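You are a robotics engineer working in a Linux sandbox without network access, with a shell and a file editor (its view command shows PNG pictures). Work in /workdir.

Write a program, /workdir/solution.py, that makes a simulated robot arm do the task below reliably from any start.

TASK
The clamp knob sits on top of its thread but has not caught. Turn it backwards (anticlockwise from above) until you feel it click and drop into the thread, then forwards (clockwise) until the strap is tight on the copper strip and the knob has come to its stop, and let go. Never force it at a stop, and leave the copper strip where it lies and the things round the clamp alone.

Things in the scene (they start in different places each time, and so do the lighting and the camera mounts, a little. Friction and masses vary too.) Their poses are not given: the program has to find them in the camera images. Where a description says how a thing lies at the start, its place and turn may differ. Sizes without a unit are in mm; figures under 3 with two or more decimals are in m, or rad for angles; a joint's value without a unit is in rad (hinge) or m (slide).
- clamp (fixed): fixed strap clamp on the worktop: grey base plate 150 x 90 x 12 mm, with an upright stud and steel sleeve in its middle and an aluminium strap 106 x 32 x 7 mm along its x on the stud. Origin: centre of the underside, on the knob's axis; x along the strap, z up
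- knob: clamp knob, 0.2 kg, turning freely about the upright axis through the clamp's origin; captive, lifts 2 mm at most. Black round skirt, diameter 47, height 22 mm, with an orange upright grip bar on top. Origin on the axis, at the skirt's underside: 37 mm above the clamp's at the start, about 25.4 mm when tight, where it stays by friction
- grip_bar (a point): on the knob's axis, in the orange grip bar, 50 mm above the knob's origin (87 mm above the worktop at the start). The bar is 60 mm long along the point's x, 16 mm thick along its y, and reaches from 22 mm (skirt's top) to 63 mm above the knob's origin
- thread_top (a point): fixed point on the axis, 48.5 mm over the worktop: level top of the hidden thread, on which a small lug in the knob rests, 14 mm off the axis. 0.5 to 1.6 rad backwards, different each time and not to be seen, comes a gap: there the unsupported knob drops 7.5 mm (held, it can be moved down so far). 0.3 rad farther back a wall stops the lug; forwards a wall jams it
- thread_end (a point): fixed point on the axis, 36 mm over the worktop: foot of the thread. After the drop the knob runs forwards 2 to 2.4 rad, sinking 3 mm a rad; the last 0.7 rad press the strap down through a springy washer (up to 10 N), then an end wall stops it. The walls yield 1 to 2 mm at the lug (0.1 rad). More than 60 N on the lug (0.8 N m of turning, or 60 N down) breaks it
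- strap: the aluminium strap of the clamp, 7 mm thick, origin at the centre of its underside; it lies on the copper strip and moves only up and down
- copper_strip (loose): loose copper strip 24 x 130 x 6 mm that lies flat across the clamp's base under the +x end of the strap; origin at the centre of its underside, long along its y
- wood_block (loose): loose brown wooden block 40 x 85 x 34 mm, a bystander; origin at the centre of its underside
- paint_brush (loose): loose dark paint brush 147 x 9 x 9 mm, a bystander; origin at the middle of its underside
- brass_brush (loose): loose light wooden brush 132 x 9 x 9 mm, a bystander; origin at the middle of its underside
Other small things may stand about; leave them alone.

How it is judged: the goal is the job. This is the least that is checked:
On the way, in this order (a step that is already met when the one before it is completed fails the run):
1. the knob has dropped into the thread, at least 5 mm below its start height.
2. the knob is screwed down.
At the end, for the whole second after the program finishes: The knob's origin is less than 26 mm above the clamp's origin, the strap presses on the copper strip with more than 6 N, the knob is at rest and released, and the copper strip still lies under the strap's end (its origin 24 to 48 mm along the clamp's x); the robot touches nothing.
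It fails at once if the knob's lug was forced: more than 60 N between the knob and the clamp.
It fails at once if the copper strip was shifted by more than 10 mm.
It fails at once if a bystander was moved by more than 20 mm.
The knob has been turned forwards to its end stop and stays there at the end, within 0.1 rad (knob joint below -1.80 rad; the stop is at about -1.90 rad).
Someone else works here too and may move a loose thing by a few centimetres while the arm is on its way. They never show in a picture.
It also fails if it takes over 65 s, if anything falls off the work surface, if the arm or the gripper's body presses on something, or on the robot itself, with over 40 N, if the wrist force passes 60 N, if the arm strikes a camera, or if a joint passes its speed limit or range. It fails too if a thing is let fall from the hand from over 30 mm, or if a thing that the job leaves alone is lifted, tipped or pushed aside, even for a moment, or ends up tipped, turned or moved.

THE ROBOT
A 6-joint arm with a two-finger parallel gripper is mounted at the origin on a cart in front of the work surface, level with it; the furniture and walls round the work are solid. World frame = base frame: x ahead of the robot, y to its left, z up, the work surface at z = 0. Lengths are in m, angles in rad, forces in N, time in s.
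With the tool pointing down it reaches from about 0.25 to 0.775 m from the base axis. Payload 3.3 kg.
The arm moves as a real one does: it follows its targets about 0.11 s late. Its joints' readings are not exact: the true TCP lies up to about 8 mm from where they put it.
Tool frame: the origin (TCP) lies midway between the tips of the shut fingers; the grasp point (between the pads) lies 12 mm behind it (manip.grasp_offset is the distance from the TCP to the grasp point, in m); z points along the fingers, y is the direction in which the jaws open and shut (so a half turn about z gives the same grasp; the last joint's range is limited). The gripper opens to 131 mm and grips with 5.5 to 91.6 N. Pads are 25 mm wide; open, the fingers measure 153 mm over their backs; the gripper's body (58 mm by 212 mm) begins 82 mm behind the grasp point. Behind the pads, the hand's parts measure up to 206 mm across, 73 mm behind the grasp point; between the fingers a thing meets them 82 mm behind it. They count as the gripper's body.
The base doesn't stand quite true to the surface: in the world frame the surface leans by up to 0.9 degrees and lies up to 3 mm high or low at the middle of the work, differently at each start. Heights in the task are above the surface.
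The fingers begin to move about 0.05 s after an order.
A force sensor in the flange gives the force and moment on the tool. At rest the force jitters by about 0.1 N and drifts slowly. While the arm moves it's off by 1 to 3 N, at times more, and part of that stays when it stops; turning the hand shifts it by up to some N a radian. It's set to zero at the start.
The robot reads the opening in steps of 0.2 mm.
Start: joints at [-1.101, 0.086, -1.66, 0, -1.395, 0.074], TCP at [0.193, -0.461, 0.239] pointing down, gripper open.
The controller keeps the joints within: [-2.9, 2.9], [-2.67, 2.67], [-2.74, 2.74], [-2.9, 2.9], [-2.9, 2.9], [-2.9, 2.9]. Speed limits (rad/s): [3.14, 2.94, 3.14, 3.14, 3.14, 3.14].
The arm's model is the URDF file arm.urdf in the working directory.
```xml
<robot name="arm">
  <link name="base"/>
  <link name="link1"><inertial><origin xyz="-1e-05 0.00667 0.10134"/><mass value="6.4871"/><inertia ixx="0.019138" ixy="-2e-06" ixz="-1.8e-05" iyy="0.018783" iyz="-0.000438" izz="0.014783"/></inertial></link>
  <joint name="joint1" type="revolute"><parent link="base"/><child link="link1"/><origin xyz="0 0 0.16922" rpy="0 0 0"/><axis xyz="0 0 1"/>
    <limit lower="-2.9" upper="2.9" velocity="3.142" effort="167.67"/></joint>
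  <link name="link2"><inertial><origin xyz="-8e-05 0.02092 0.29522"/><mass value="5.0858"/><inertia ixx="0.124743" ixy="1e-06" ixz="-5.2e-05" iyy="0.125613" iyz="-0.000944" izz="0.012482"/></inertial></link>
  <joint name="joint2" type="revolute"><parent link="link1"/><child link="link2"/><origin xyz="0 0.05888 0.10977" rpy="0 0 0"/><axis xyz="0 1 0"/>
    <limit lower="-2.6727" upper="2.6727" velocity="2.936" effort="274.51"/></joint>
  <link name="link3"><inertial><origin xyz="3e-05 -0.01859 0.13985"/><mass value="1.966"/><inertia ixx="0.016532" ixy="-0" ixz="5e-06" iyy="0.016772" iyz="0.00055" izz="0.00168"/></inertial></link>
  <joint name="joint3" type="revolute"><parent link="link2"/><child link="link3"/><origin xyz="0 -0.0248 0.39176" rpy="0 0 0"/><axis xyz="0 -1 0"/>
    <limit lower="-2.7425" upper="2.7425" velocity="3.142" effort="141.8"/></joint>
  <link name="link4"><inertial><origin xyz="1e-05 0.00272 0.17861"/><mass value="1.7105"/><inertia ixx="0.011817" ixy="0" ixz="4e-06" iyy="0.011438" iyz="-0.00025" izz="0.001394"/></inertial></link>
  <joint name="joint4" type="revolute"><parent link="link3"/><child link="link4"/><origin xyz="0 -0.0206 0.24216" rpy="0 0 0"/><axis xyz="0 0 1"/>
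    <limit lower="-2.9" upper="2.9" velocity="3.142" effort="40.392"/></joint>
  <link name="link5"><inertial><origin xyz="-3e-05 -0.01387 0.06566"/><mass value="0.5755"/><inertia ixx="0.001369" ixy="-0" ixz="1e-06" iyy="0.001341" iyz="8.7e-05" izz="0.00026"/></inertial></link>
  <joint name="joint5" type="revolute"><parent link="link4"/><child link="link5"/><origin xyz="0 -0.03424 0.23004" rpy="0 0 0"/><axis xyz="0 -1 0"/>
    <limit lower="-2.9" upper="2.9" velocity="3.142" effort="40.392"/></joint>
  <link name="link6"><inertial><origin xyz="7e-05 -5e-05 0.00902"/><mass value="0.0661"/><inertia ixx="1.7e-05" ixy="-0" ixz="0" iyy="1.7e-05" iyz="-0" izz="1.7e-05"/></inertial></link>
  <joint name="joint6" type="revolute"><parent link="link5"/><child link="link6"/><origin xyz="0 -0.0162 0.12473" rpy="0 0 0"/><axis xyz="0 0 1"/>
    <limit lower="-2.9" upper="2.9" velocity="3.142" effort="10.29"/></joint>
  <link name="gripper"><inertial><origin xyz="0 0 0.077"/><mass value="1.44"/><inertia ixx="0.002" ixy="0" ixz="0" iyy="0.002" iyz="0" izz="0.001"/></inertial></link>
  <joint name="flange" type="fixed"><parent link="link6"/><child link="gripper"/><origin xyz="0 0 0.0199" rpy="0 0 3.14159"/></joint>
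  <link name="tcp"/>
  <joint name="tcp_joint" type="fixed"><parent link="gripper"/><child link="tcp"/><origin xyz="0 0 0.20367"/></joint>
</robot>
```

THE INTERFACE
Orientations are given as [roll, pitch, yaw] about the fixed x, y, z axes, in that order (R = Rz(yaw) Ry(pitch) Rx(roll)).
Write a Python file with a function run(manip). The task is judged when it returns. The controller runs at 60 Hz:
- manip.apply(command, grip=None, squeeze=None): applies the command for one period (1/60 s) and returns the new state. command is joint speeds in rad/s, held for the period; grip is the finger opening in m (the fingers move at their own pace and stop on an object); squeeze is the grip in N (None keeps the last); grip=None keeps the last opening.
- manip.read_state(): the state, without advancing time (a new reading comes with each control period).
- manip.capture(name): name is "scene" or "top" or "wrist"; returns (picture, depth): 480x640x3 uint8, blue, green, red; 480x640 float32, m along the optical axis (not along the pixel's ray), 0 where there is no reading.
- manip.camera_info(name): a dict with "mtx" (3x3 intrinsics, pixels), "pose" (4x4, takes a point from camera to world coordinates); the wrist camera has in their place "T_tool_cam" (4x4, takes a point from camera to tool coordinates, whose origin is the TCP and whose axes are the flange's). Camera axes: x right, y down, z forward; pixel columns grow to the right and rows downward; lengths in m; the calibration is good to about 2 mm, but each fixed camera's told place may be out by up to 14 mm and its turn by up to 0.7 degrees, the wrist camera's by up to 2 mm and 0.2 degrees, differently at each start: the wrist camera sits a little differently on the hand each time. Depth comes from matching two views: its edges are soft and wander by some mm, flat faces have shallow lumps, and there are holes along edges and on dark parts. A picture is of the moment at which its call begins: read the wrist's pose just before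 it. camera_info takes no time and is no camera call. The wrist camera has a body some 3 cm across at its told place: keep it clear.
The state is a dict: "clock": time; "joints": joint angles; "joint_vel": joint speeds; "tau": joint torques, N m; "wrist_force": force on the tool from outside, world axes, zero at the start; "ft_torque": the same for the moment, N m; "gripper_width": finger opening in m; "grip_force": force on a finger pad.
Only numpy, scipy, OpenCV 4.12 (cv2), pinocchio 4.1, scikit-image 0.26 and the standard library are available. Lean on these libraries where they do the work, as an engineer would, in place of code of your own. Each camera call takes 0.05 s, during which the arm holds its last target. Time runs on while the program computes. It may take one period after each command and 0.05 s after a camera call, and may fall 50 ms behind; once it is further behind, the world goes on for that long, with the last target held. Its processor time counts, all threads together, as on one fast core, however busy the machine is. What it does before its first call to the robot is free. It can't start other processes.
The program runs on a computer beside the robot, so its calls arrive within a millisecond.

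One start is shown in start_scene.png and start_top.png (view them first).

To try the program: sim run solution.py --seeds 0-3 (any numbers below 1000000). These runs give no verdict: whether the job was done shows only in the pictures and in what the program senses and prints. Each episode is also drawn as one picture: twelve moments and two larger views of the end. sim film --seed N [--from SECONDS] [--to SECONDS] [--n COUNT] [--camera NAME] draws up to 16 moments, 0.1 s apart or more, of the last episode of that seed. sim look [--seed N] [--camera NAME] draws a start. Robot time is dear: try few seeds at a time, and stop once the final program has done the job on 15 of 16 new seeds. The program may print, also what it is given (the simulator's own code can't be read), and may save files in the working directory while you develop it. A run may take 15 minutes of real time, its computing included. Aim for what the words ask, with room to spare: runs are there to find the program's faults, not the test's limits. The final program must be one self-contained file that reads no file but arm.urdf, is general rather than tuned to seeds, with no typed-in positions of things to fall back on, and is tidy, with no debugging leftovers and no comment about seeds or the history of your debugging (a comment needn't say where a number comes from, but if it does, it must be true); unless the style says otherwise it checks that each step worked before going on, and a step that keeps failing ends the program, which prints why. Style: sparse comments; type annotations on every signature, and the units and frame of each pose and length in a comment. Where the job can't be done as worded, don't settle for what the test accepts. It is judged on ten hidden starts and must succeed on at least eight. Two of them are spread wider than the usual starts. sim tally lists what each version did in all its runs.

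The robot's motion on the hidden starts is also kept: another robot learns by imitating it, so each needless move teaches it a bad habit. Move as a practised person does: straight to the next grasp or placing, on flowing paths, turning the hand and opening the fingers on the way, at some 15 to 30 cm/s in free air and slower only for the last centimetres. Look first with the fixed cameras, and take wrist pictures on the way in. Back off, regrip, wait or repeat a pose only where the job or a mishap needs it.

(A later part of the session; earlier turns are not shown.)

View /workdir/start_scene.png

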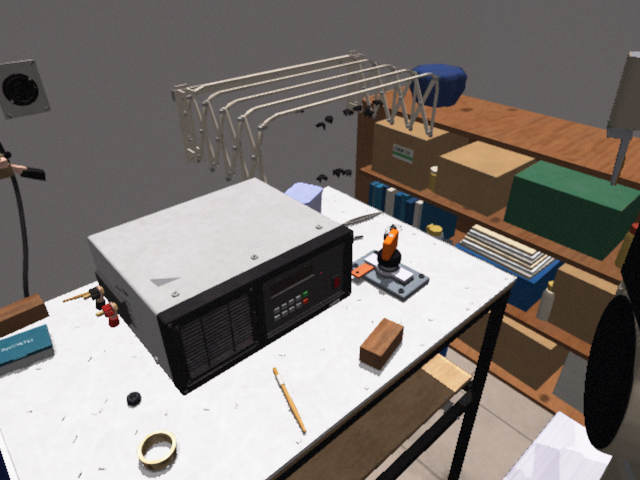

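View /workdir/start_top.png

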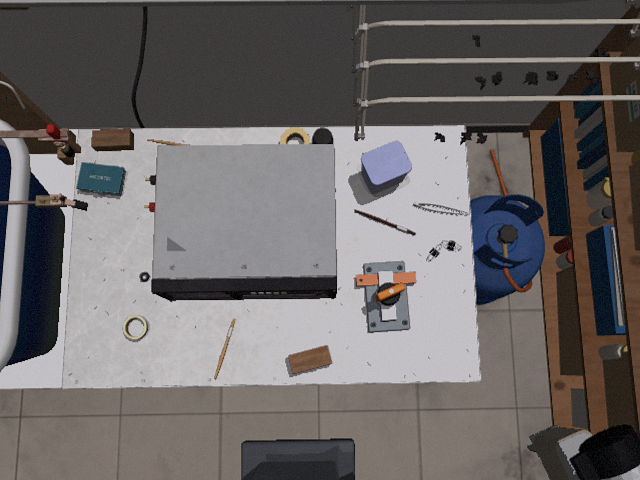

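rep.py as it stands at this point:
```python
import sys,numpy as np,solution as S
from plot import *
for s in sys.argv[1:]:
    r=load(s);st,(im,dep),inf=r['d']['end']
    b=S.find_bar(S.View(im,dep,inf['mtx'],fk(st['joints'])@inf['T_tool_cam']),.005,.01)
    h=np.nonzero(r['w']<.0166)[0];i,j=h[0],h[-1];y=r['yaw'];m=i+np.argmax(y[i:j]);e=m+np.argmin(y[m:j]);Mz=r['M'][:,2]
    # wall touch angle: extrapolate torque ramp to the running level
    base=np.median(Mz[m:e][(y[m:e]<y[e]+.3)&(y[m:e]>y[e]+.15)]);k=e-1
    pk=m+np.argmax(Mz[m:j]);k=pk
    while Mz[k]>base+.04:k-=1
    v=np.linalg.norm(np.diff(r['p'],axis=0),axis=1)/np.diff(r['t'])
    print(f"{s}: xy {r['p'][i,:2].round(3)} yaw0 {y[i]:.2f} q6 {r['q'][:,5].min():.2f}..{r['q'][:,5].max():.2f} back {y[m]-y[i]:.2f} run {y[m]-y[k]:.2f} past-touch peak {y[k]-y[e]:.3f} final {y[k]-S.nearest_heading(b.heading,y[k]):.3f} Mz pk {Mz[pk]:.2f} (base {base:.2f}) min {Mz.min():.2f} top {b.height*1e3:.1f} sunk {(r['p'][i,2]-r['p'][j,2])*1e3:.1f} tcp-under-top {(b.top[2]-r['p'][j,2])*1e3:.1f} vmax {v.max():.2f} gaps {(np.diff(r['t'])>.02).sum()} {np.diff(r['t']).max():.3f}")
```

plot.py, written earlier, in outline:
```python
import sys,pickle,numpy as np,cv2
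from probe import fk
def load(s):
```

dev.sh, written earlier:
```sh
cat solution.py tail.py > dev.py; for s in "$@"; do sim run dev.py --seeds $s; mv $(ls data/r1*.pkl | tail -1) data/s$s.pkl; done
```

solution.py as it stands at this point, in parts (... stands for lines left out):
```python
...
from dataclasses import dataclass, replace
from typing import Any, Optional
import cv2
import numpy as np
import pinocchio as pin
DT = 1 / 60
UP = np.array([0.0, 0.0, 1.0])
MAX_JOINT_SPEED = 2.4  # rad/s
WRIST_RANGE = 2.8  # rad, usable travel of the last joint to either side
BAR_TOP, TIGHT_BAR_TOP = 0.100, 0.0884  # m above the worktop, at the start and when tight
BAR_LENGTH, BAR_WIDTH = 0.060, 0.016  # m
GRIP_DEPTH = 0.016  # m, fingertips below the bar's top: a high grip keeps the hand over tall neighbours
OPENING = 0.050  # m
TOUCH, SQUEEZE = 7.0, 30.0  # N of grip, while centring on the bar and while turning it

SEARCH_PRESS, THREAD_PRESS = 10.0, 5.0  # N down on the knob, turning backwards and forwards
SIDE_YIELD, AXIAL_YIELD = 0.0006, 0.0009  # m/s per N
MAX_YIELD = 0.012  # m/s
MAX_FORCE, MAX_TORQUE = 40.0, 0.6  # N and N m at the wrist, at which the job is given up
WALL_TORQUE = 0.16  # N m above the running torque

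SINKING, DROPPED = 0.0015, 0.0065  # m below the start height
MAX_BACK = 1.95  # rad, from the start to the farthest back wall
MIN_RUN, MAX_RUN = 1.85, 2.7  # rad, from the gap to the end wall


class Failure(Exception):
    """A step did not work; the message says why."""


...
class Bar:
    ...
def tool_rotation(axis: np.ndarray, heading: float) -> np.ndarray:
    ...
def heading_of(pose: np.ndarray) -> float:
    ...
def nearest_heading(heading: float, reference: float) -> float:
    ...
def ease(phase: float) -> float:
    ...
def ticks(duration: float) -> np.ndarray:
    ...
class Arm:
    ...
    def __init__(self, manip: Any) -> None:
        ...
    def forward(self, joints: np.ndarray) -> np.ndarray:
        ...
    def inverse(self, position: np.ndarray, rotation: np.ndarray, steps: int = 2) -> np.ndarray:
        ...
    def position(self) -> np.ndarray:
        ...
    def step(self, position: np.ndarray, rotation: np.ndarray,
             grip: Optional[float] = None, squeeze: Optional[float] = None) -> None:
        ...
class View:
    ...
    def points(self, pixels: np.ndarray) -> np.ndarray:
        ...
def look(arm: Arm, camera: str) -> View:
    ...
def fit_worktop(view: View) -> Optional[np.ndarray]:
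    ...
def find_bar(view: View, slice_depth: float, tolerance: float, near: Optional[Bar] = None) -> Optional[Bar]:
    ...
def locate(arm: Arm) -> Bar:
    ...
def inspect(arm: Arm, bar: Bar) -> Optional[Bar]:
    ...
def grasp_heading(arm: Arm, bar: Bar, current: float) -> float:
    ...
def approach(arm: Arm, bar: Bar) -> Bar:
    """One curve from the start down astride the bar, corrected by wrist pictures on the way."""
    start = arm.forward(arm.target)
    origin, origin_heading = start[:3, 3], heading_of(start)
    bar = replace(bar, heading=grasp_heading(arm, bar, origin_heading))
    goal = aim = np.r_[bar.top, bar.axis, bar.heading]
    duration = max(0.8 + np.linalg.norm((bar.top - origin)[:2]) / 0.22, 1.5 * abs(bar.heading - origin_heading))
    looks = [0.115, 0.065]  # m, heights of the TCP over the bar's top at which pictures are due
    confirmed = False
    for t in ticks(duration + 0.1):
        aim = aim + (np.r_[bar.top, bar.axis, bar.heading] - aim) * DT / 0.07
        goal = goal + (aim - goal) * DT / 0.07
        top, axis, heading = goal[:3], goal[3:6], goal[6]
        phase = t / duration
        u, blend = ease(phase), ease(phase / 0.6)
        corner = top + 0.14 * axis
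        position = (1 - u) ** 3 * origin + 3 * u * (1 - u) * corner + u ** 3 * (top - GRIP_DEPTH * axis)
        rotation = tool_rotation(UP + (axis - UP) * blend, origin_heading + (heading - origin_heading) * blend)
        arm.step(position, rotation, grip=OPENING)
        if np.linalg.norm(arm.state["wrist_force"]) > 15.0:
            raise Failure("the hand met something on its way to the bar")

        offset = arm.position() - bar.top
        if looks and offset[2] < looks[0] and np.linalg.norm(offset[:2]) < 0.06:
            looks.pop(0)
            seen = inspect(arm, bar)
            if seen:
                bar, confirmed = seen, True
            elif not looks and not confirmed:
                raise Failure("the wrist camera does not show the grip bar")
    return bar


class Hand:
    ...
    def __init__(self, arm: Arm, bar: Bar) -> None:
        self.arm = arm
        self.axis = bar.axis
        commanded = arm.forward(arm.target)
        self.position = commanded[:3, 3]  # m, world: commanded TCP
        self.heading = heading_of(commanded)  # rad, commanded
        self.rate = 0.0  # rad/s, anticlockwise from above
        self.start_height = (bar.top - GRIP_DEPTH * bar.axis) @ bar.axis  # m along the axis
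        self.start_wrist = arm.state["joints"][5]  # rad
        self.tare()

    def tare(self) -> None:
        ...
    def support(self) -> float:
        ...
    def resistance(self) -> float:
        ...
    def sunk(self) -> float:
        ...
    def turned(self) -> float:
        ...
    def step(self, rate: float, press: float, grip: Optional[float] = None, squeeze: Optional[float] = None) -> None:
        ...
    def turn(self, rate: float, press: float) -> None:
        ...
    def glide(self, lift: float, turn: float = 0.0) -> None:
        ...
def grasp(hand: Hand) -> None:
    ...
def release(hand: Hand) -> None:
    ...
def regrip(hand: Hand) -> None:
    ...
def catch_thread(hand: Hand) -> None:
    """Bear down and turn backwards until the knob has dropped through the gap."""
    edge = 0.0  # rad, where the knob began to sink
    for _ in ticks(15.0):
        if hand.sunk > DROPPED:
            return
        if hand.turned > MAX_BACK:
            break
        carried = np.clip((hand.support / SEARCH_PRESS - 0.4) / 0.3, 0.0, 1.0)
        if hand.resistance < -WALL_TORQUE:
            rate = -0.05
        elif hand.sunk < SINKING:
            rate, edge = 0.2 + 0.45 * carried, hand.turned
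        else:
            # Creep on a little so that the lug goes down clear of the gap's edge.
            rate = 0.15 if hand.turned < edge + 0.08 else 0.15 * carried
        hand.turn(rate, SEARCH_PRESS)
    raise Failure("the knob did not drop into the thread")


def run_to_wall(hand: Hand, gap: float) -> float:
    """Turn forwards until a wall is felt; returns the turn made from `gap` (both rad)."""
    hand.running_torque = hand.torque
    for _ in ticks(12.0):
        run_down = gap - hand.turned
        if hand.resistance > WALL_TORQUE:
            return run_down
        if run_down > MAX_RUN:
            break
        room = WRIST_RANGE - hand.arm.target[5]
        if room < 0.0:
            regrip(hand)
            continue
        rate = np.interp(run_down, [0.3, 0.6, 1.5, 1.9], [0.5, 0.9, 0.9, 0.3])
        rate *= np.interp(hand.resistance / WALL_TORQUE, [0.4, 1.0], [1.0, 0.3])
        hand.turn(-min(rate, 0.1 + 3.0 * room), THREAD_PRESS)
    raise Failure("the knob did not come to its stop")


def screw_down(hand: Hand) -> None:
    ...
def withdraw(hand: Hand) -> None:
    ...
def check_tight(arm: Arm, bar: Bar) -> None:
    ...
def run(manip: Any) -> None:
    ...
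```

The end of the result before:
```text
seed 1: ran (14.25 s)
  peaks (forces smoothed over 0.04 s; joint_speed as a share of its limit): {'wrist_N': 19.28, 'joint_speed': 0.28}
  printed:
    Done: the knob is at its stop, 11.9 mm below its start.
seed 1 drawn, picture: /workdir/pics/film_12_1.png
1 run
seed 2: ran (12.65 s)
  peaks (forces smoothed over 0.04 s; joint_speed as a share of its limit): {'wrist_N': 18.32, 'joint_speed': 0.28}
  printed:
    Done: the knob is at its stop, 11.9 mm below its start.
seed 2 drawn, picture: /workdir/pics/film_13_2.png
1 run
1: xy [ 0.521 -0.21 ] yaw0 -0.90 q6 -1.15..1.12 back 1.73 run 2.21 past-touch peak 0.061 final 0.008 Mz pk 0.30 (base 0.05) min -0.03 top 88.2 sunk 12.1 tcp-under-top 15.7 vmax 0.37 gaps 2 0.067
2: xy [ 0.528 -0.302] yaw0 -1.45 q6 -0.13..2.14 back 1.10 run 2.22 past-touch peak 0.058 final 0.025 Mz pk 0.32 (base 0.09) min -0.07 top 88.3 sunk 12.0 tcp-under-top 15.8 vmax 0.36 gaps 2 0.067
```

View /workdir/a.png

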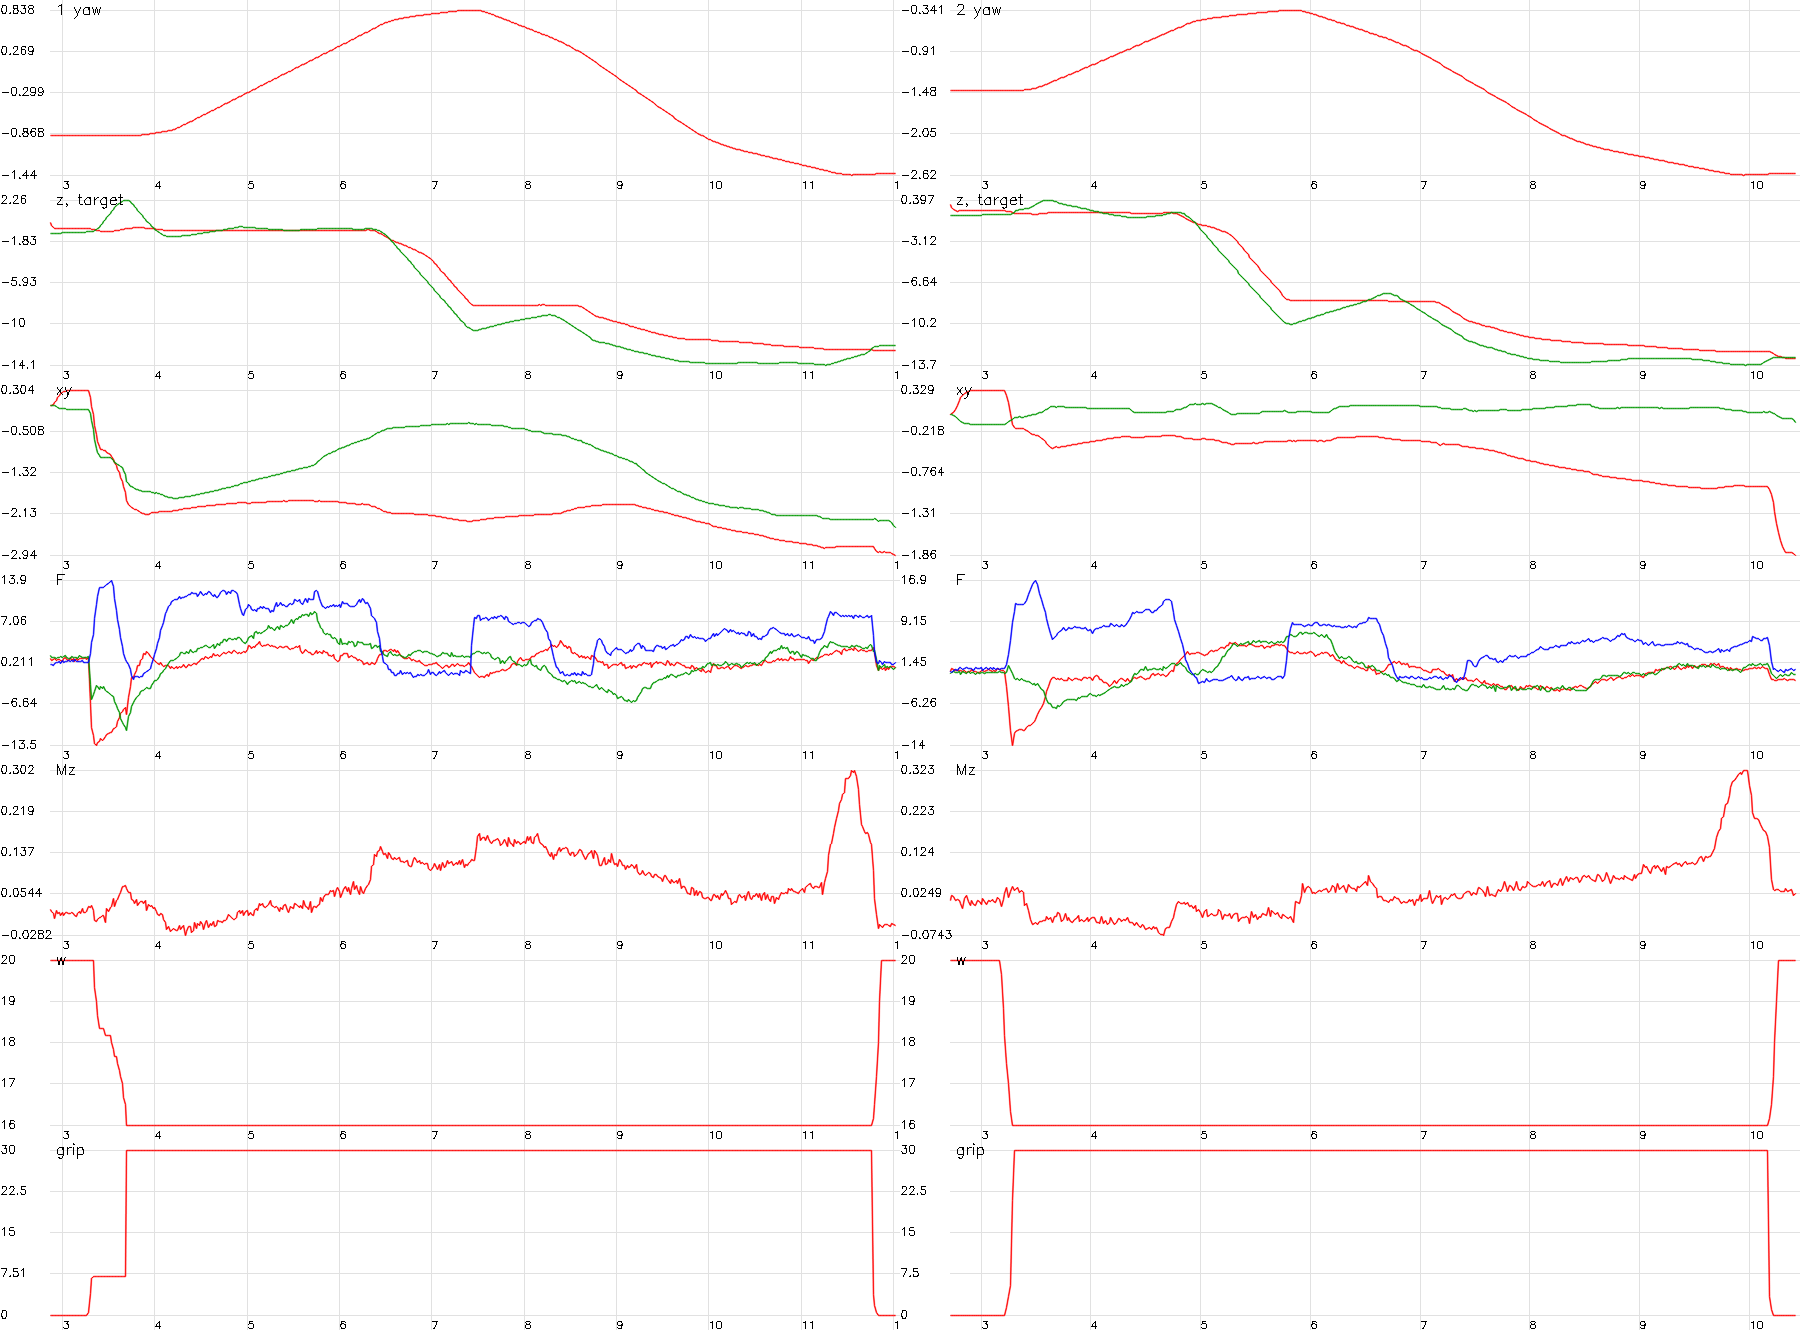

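```bash
cd /workdir; python - <<'E'
s=open('solution.py').read()
s=s.replace("        self.start_height = (bar.top - GRIP_DEPTH * bar.axis) @ bar.axis  # m along the axis\n","        self.start_height = arm.position() @ bar.axis  # m along the axis\n")
s=s.replace("SINKING, DROPPED = 0.0015, 0.0065","SINKING, DROPPED = 0.0015, 0.0062")
s=s.replace("if hand.turned > MAX_BACK:","if hand.turned > MAX_BACK and hand.sunk < SINKING:")
s=s.replace("    edge = 0.0  # rad, where","    hand.start_height -= hand.sunk\n    edge = 0.0  # rad, where")
s=s.replace("0.8 + np.linalg.norm((bar.top - origin)[:2]) / 0.22","0.5 + np.linalg.norm((bar.top - origin)[:2]) / 0.15")
open('solution.py','w').write(s)
E
cat solution.py tail.py | sed 's/room = WRIST_RANGE - hand/room = 1.2 - hand/' > inj1.py; sim run inj1.py --seeds 2; mv data/r1*.pkl data/s902.pkl
cat solution.py tail.py | sed 's/^MIN_RUN, MAX_RUN = 1.85/MIN_RUN, MAX_RUN = 2.6/' > inj2.py; sim run inj2.py --seeds 3; mv data/r1*.pkl data/s903.pkl
python rep.py 902 903; python plot.py 902 903; python - <<'E'
from plot import *
r=load(902);v=np.linalg.norm(np.diff(r['p'],axis=0),axis=1)/np.diff(r['t'])
print(np.c_[r['t'][1:],v,r['p'][1:],r['w'][1:]][:230:8].round(3))
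E
```

View /workdir/a.png

View /workdir/pics/film_12_1.png

```text
seed 2: ran (17.45 s)
  peaks (forces smoothed over 0.04 s; joint_speed as a share of its limit): {'wrist_N': 19.54, 'joint_speed': 0.71}
  printed:
    Done: the knob is at its stop, 12.0 mm below its start.
seed 2 drawn, picture: /workdir/pics/film_14_2.png
1 run
seed 3: ran (21.3 s)
  peaks (forces smoothed over 0.04 s; joint_speed as a share of its limit): {'wrist_N': 24.17, 'joint_speed': 0.29}
  printed:
    Stopped: the knob jams 2.23 rad into the thread.
seed 3 drawn, picture: /workdir/pics/film_15_3.png
1 run
902: xy [ 0.528 -0.302] yaw0 -1.45 q6 -1.94..1.20 back 2.92 run 0.89 past-touch peak 0.052 final 0.013 Mz pk 0.29 (base 0.07) min -0.08 top 88.3 sunk 13.1 tcp-under-top 16.8 vmax 0.30 gaps 2 0.067
903: xy [ 0.5   -0.294] yaw0 -0.94 q6 -1.17..1.09 back 1.63 run 2.22 past-touch peak 0.052 final -0.021 Mz pk 0.32 (base 0.07) min -0.14 top 88.2 sunk 11.9 tcp-under-top 15.6 vmax 0.30 gaps 2 0.067
[[ 8.300e-02  0.000e+00  1.930e-01 -4.610e-01  2.380e-01  1.310e-01]
 [ 2.170e-01  3.400e-02  1.940e-01 -4.610e-01  2.380e-01  1.130e-01]
 [ 3.500e-01  1.320e-01  2.050e-01 -4.560e-01  2.380e-01  8.300e-02]
 [ 4.830e-01  2.010e-01  2.260e-01 -4.460e-01  2.380e-01  5.500e-02]
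 [ 6.170e-01  2.550e-01  2.540e-01 -4.330e-01  2.400e-01  5.000e-02]
 [ 7.500e-01  2.860e-01  2.870e-01 -4.190e-01  2.420e-01  5.000e-02]
 [ 8.830e-01  3.010e-01  3.230e-01 -4.030e-01  2.420e-01  5.000e-02]
 [ 1.017e+00  2.960e-01  3.600e-01 -3.860e-01  2.430e-01  5.000e-02]
 [ 1.150e+00  2.770e-01  3.940e-01 -3.710e-01  2.420e-01  5.000e-02]
 [ 1.283e+00  2.510e-01  4.260e-01 -3.560e-01  2.410e-01  5.000e-02]
 [ 1.417e+00  2.150e-01  4.540e-01 -3.440e-01  2.380e-01  5.000e-02]
 [ 1.550e+00  1.740e-01  4.770e-01 -3.330e-01  2.330e-01  5.000e-02]
 [ 1.683e+00  1.460e-01  4.940e-01 -3.240e-01  2.270e-01  5.000e-02]
 [ 1.867e+00  8.000e-02  5.120e-01 -3.170e-01  2.150e-01  5.000e-02]
 [ 2.000e+00  1.390e-01  5.190e-01 -3.140e-01  2.040e-01  5.000e-02]
 [ 2.133e+00  1.500e-01  5.200e-01 -3.080e-01  1.840e-01  5.000e-02]
 [ 2.267e+00  1.260e-01  5.240e-01 -3.050e-01  1.660e-01  5.000e-02]
 [ 2.450e+00  7.500e-02  5.260e-01 -3.030e-01  1.470e-01  5.000e-02]
 [ 2.583e+00  1.170e-01  5.280e-01 -3.030e-01  1.340e-01  5.000e-02]
 [ 2.717e+00  1.240e-01  5.280e-01 -3.030e-01  1.170e-01  5.000e-02]
 [ 2.850e+00  1.000e-01  5.280e-01 -3.020e-01  1.020e-01  5.000e-02]
 [ 2.983e+00  7.500e-02  5.280e-01 -3.020e-01  9.100e-02  5.000e-02]
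 [ 3.117e+00  4.400e-02  5.280e-01 -3.020e-01  8.300e-02  5.000e-02]
 [ 3.250e+00  7.000e-03  5.280e-01 -3.020e-01  8.000e-02  5.000e-02]
 [ 3.383e+00  0.000e+00  5.290e-01 -3.020e-01  8.000e-02  4.500e-02]
 [ 3.517e+00  0.000e+00  5.290e-01 -3.020e-01  8.000e-02  3.000e-02]
 [ 3.650e+00  0.000e+00  5.290e-01 -3.020e-01  8.000e-02  2.100e-02]
 [ 3.783e+00  1.300e-02  5.280e-01 -3.020e-01  8.000e-02  1.600e-02]
 [ 3.917e+00  2.000e-03  5.280e-01 -3.020e-01  8.000e-02  1.600e-02]]
```

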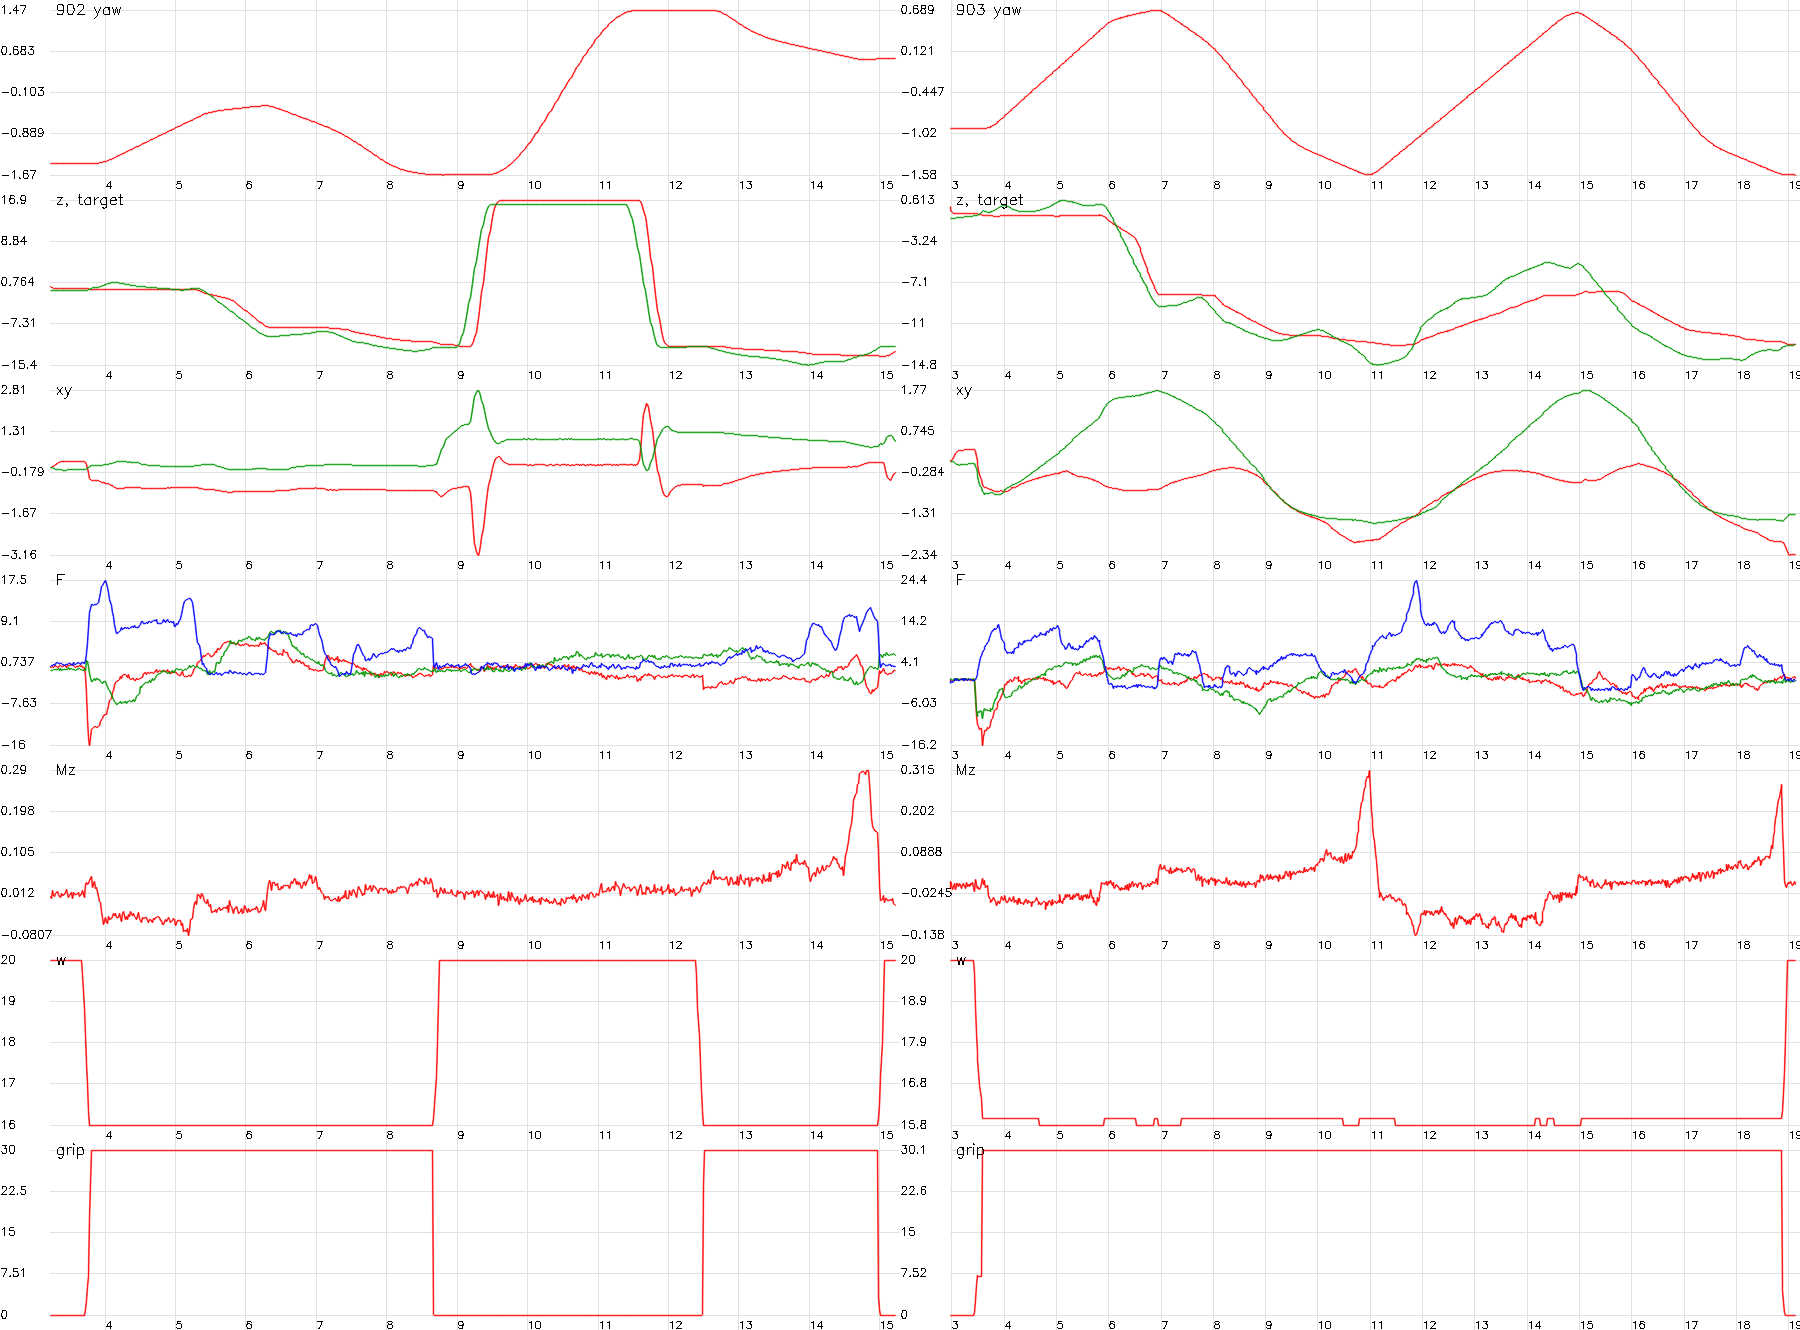

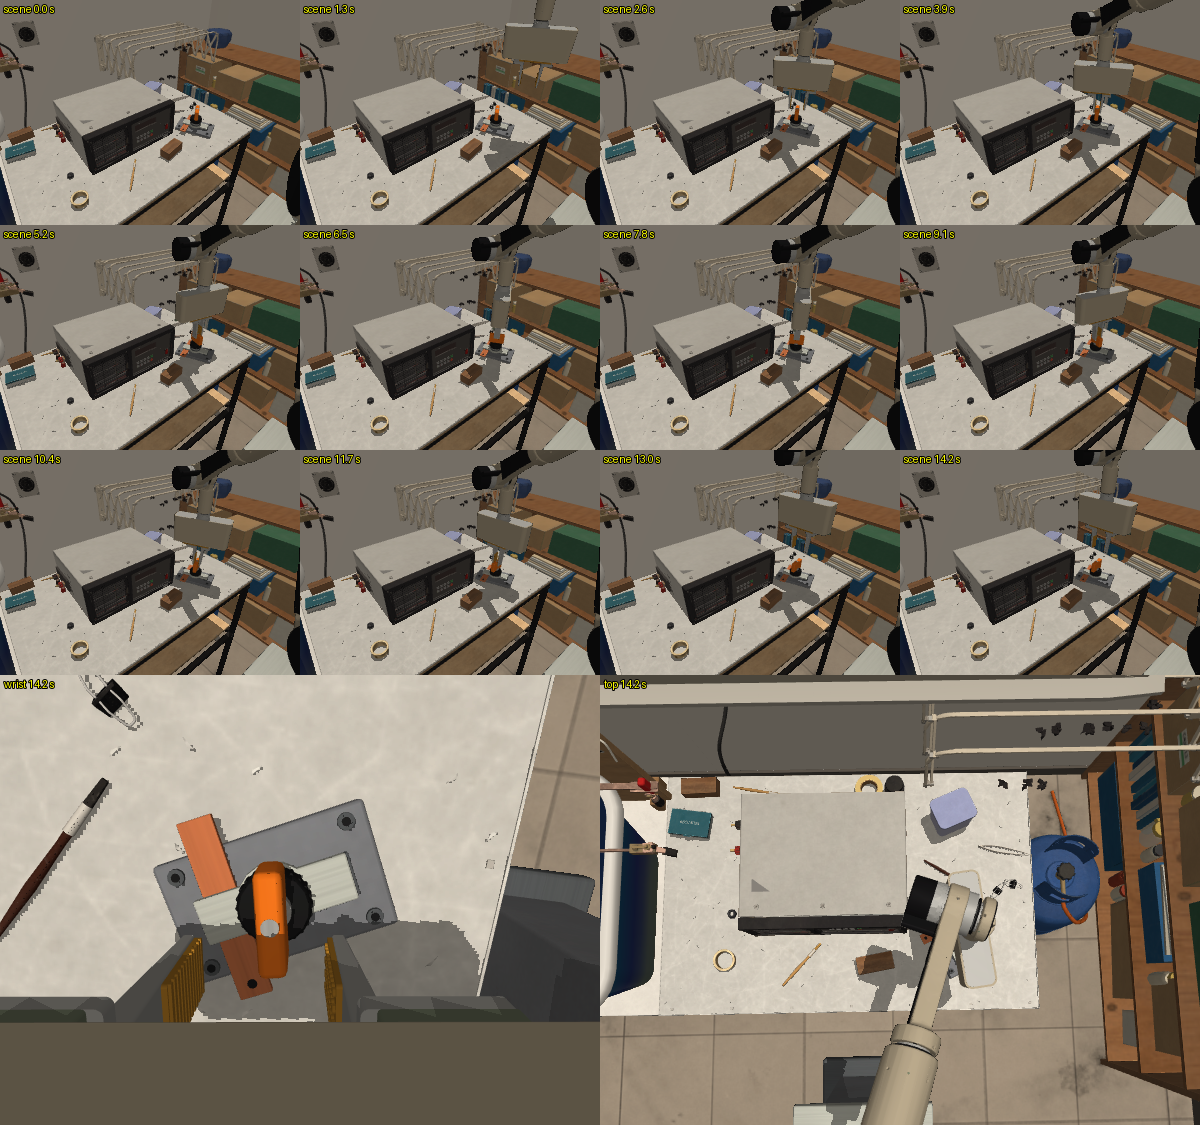

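```bash
cd /workdir; sim run solution.py --seeds 100-107
```

```text
seed 100: ran (14.2 s)
  peaks (forces smoothed over 0.04 s; joint_speed as a share of its limit): {'wrist_N': 20.56, 'joint_speed': 0.29}
  printed:
    Done: the knob is at its stop, 12.0 mm below its start.
seed 101: ran (13.13 s)
  peaks (forces smoothed over 0.04 s; joint_speed as a share of its limit): {'wrist_N': 20.18, 'joint_speed': 0.29}
  printed:
    Done: the knob is at its stop, 12.0 mm below its start.
seed 102: ran (13.55 s)
  peaks (forces smoothed over 0.04 s; joint_speed as a share of its limit): {'wrist_N': 17.66, 'joint_speed': 0.28}
  printed:
    Done: the knob is at its stop, 12.0 mm below its start.
seed 103: ran (13.63 s)
  peaks (forces smoothed over 0.04 s; joint_speed as a share of its limit): {'wrist_N': 17.2, 'joint_speed': 0.29}
  printed:
    Done: the knob is at its stop, 12.1 mm below its start.
seed 104: ran (12.83 s)
  peaks (forces smoothed over 0.04 s; joint_speed as a share of its limit): {'wrist_N': 16.84, 'joint_speed': 0.29}
  printed:
    Done: the knob is at its stop, 12.1 mm below its start.
seed 105: ran (14.03 s)
  peaks (forces smoothed over 0.04 s; joint_speed as a share of its limit): {'wrist_N': 17.27, 'joint_speed': 0.29}
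  printed:
    Done: the knob is at its stop, 12.0 mm below its start.
seed 106: ran (14.38 s)
  peaks (forces smoothed over 0.04 s; joint_speed as a share of its limit): {'wrist_N': 21.15, 'joint_speed': 0.31}
  printed:
    Done: the knob is at its stop, 12.2 mm below its start.
seed 107: ran (12.5 s)
  peaks (forces smoothed over 0.04 s; joint_speed as a share of its limit): {'wrist_N': 16.18, 'joint_speed': 0.28}
  printed:
    Done: the knob is at its stop, 12.1 mm below its start.
seed 100 drawn, picture: /workdir/pics/film_23_100.png
seed 101 drawn, picture: /workdir/pics/film_23_101.png
seed 102 drawn, picture: /workdir/pics/film_23_102.png
seed 103 drawn, picture: /workdir/pics/film_23_103.png
seed 104 drawn, picture: /workdir/pics/film_23_104.png
seed 105 drawn, picture: /workdir/pics/film_23_105.png
seed 106 drawn, picture: /workdir/pics/film_23_106.png
seed 107 drawn, picture: /workdir/pics/film_23_107.png
8 run
```

```bash
cd /workdir; sim run solution.py --seeds 108-115 | grep -v drawn; sim tally; python - <<'E'
import cv2,glob,numpy as np
t=[]
for s in range(100,116):
    im=cv2.imread(glob.glob(f'pics/film_*_{s}.png')[0])[675:1060,50:520].copy();cv2.putText(im,str(s),(5,40),0,.8,(0,0,255),2);t.append(im)
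cv2.imwrite('a.png',np.vstack([np.hstack(t[i:i+4]) for i in range(0,16,4)]))
E
```

View /workdir/a.png

```text
seed 108: ran (13.68 s)
  peaks (forces smoothed over 0.04 s; joint_speed as a share of its limit): {'wrist_N': 19.38, 'joint_speed': 0.29}
  printed:
    Done: the knob is at its stop, 11.9 mm below its start.
seed 109: ran (12.03 s)
  peaks (forces smoothed over 0.04 s; joint_speed as a share of its limit): {'wrist_N': 20.04, 'joint_speed': 0.28}
  printed:
    Done: the knob is at its stop, 12.1 mm below its start.
seed 110: ran (13.43 s)
  peaks (forces smoothed over 0.04 s; joint_speed as a share of its limit): {'wrist_N': 22.25, 'joint_speed': 0.29}
  printed:
    Done: the knob is at its stop, 12.0 mm below its start.
seed 111: ran (13.13 s)
  peaks (forces smoothed over 0.04 s; joint_speed as a share of its limit): {'wrist_N': 13.74, 'joint_speed': 0.29}
  printed:
    Done: the knob is at its stop, 12.0 mm below its start.
seed 112: ran (12.77 s)
  peaks (forces smoothed over 0.04 s; joint_speed as a share of its limit): {'wrist_N': 12.52, 'joint_speed': 0.29}
  printed:
    Done: the knob is at its stop, 11.9 mm below its start.
seed 113: ran (12.85 s)
  peaks (forces smoothed over 0.04 s; joint_speed as a share of its limit): {'wrist_N': 18.61, 'joint_speed': 0.28}
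  printed:
    Done: the knob is at its stop, 12.1 mm below its start.
seed 114: ran (13.35 s)
  peaks (forces smoothed over 0.04 s; joint_speed as a share of its limit): {'wrist_N': 17.38, 'joint_speed': 0.29}
  printed:
    Done: the knob is at its stop, 12.0 mm below its start.
seed 115: ran (13.18 s)
  peaks (forces smoothed over 0.04 s; joint_speed as a share of its limit): {'wrist_N': 17.68, 'joint_speed': 0.28}
  printed:
    Done: the knob is at its stop, 12.0 mm below its start.
8 run
version 1, grab.py: 6 runs, on seeds 0-5; peak wrist force 0 N, highest fall 0 mm, largest shift of a thing to be left alone 0 mm
version 2, probe.py: 2 runs, on seeds 1,5; peak wrist force 3 N, highest fall 0 mm, largest shift of a thing to be left alone 0 mm
version 3, dev.py: 1 runs, on seeds 5; peak wrist force 16 N, highest fall 0 mm, largest shift of a thing to be left alone 0 mm
version 4, dev.py: 2 runs, on seeds 1,5; peak wrist force 24 N, highest fall 0 mm, largest shift of a thing to be left alone 0 mm
version 5, dev.py: 2 runs, on seeds 1-2; peak wrist force 19 N, highest fall 0 mm, largest shift of a thing to be left alone 0 mm
version 6, inj1.py: 1 runs, on seeds 2; peak wrist force 20 N, highest fall 0 mm, largest shift of a thing to be left alone 0 mm
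version 7, inj2.py: 1 runs, on seeds 3; peak wrist force 24 N, highest fall 0 mm, largest shift of a thing to be left alone 0 mm
version 8, solution.py as it stands: 16 runs, on seeds 100-115; peak wrist force 22 N, highest fall 0 mm, largest shift of a thing to be left alone 0 mm
```

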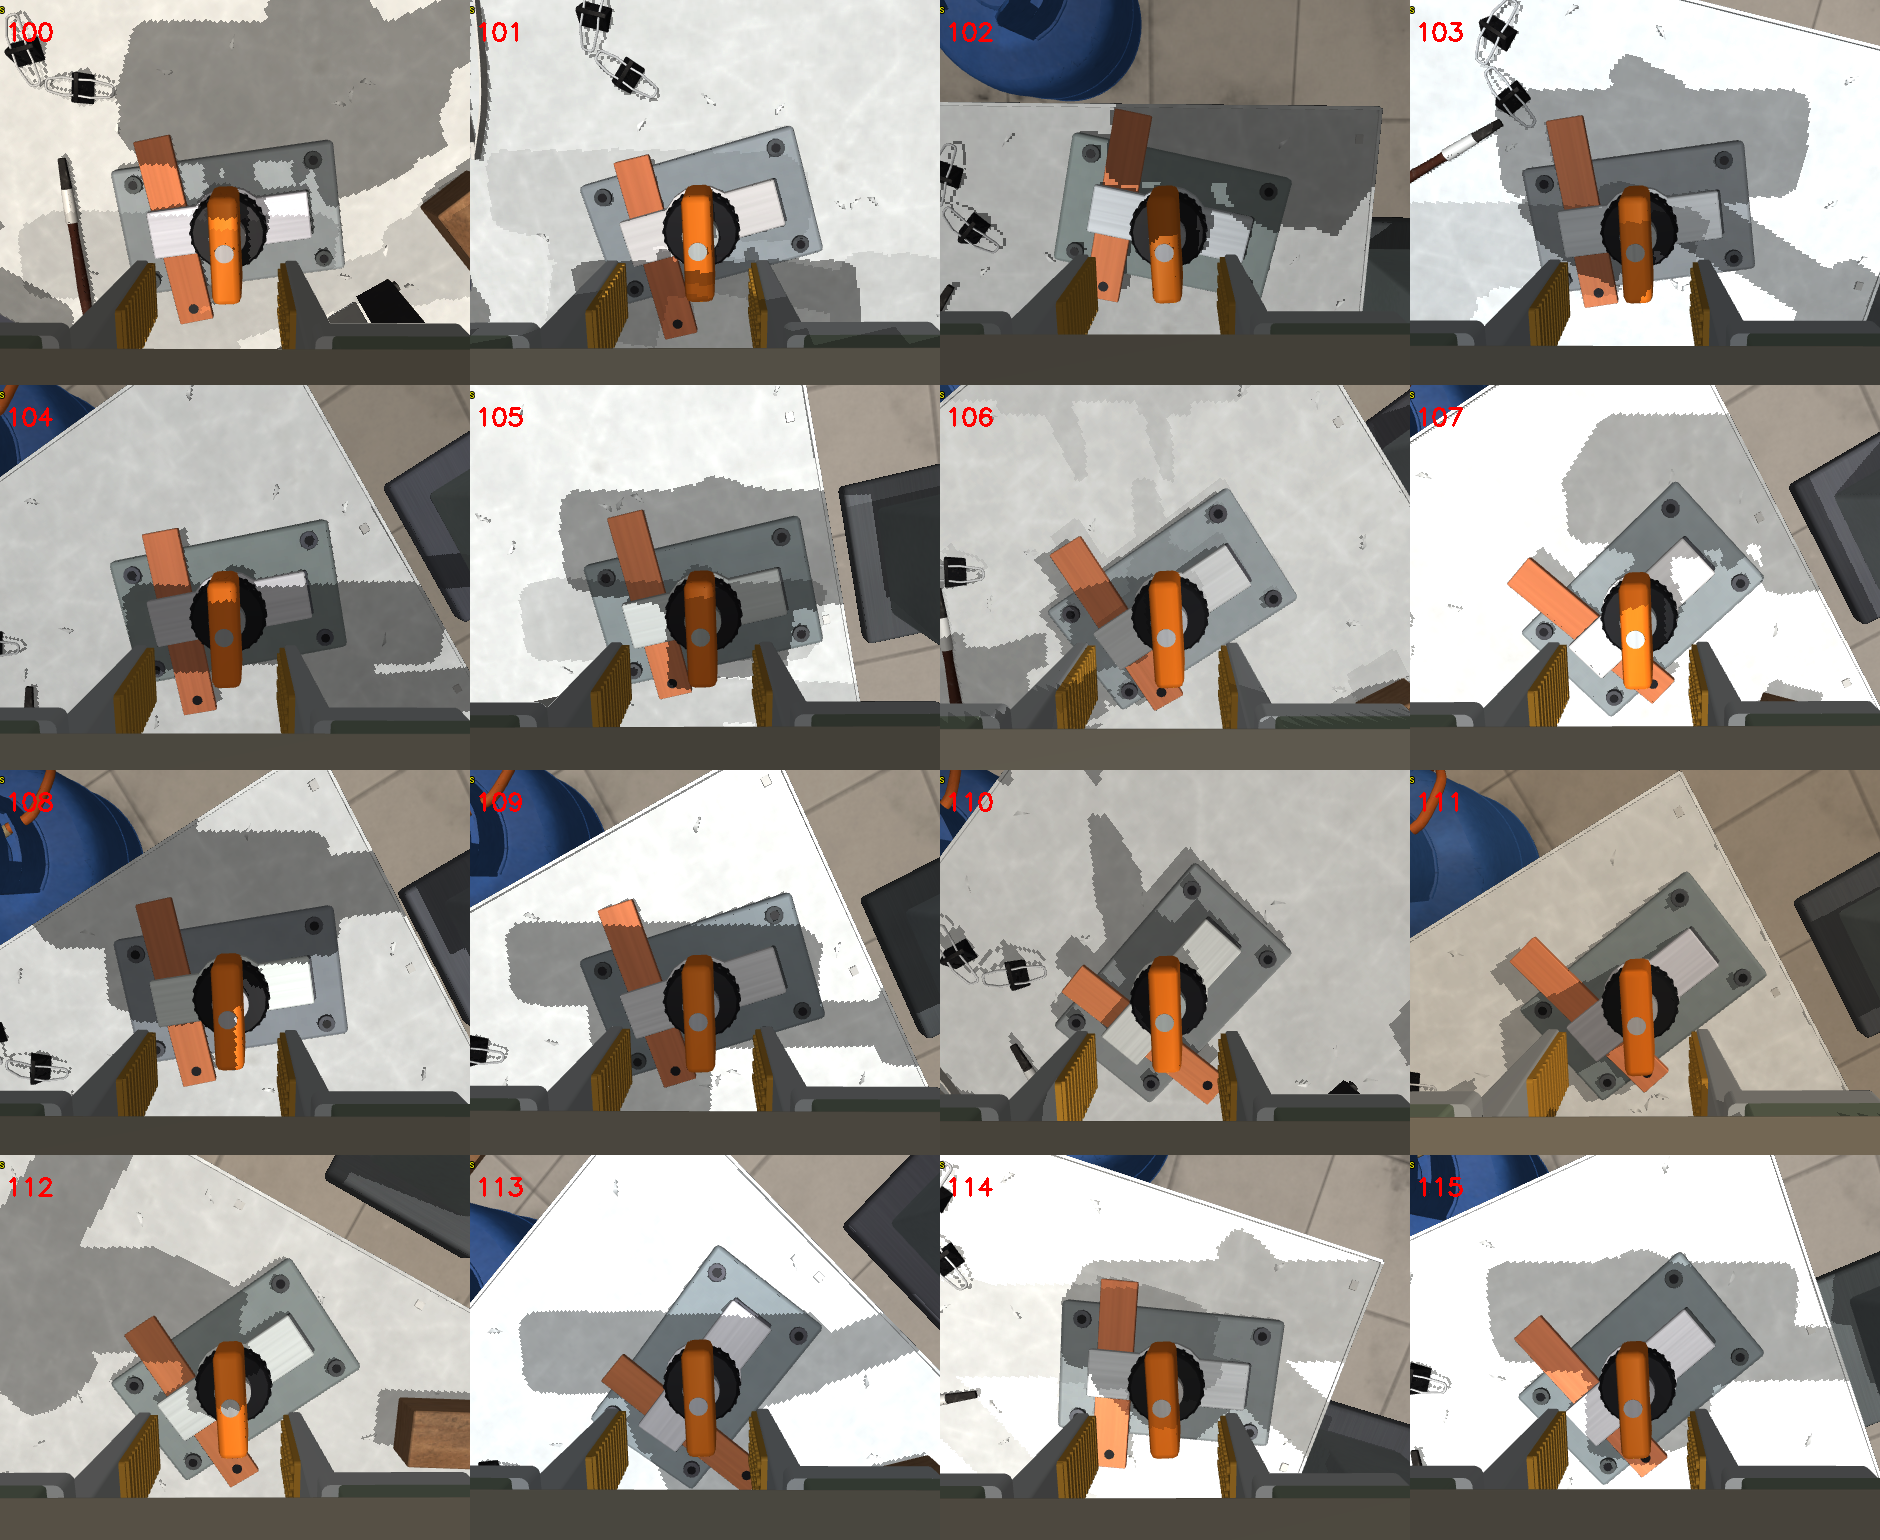

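```bash
cd /workdir; rm -rf data __pycache__ a.png b.png m.py t.py grab.py probe.py plot.py rep.py tail.py dev.py dev.sh inj1.py inj2.py; ls; sim tally | tail -1
```

```text
arm.urdf
pics
solution.py
start_scene.png
start_top.png
version 8, solution.py as it stands: 16 runs, on seeds 100-115; peak wrist force 22 N, highest fall 0 mm, largest shift of a thing to be left alone 0 mm
```

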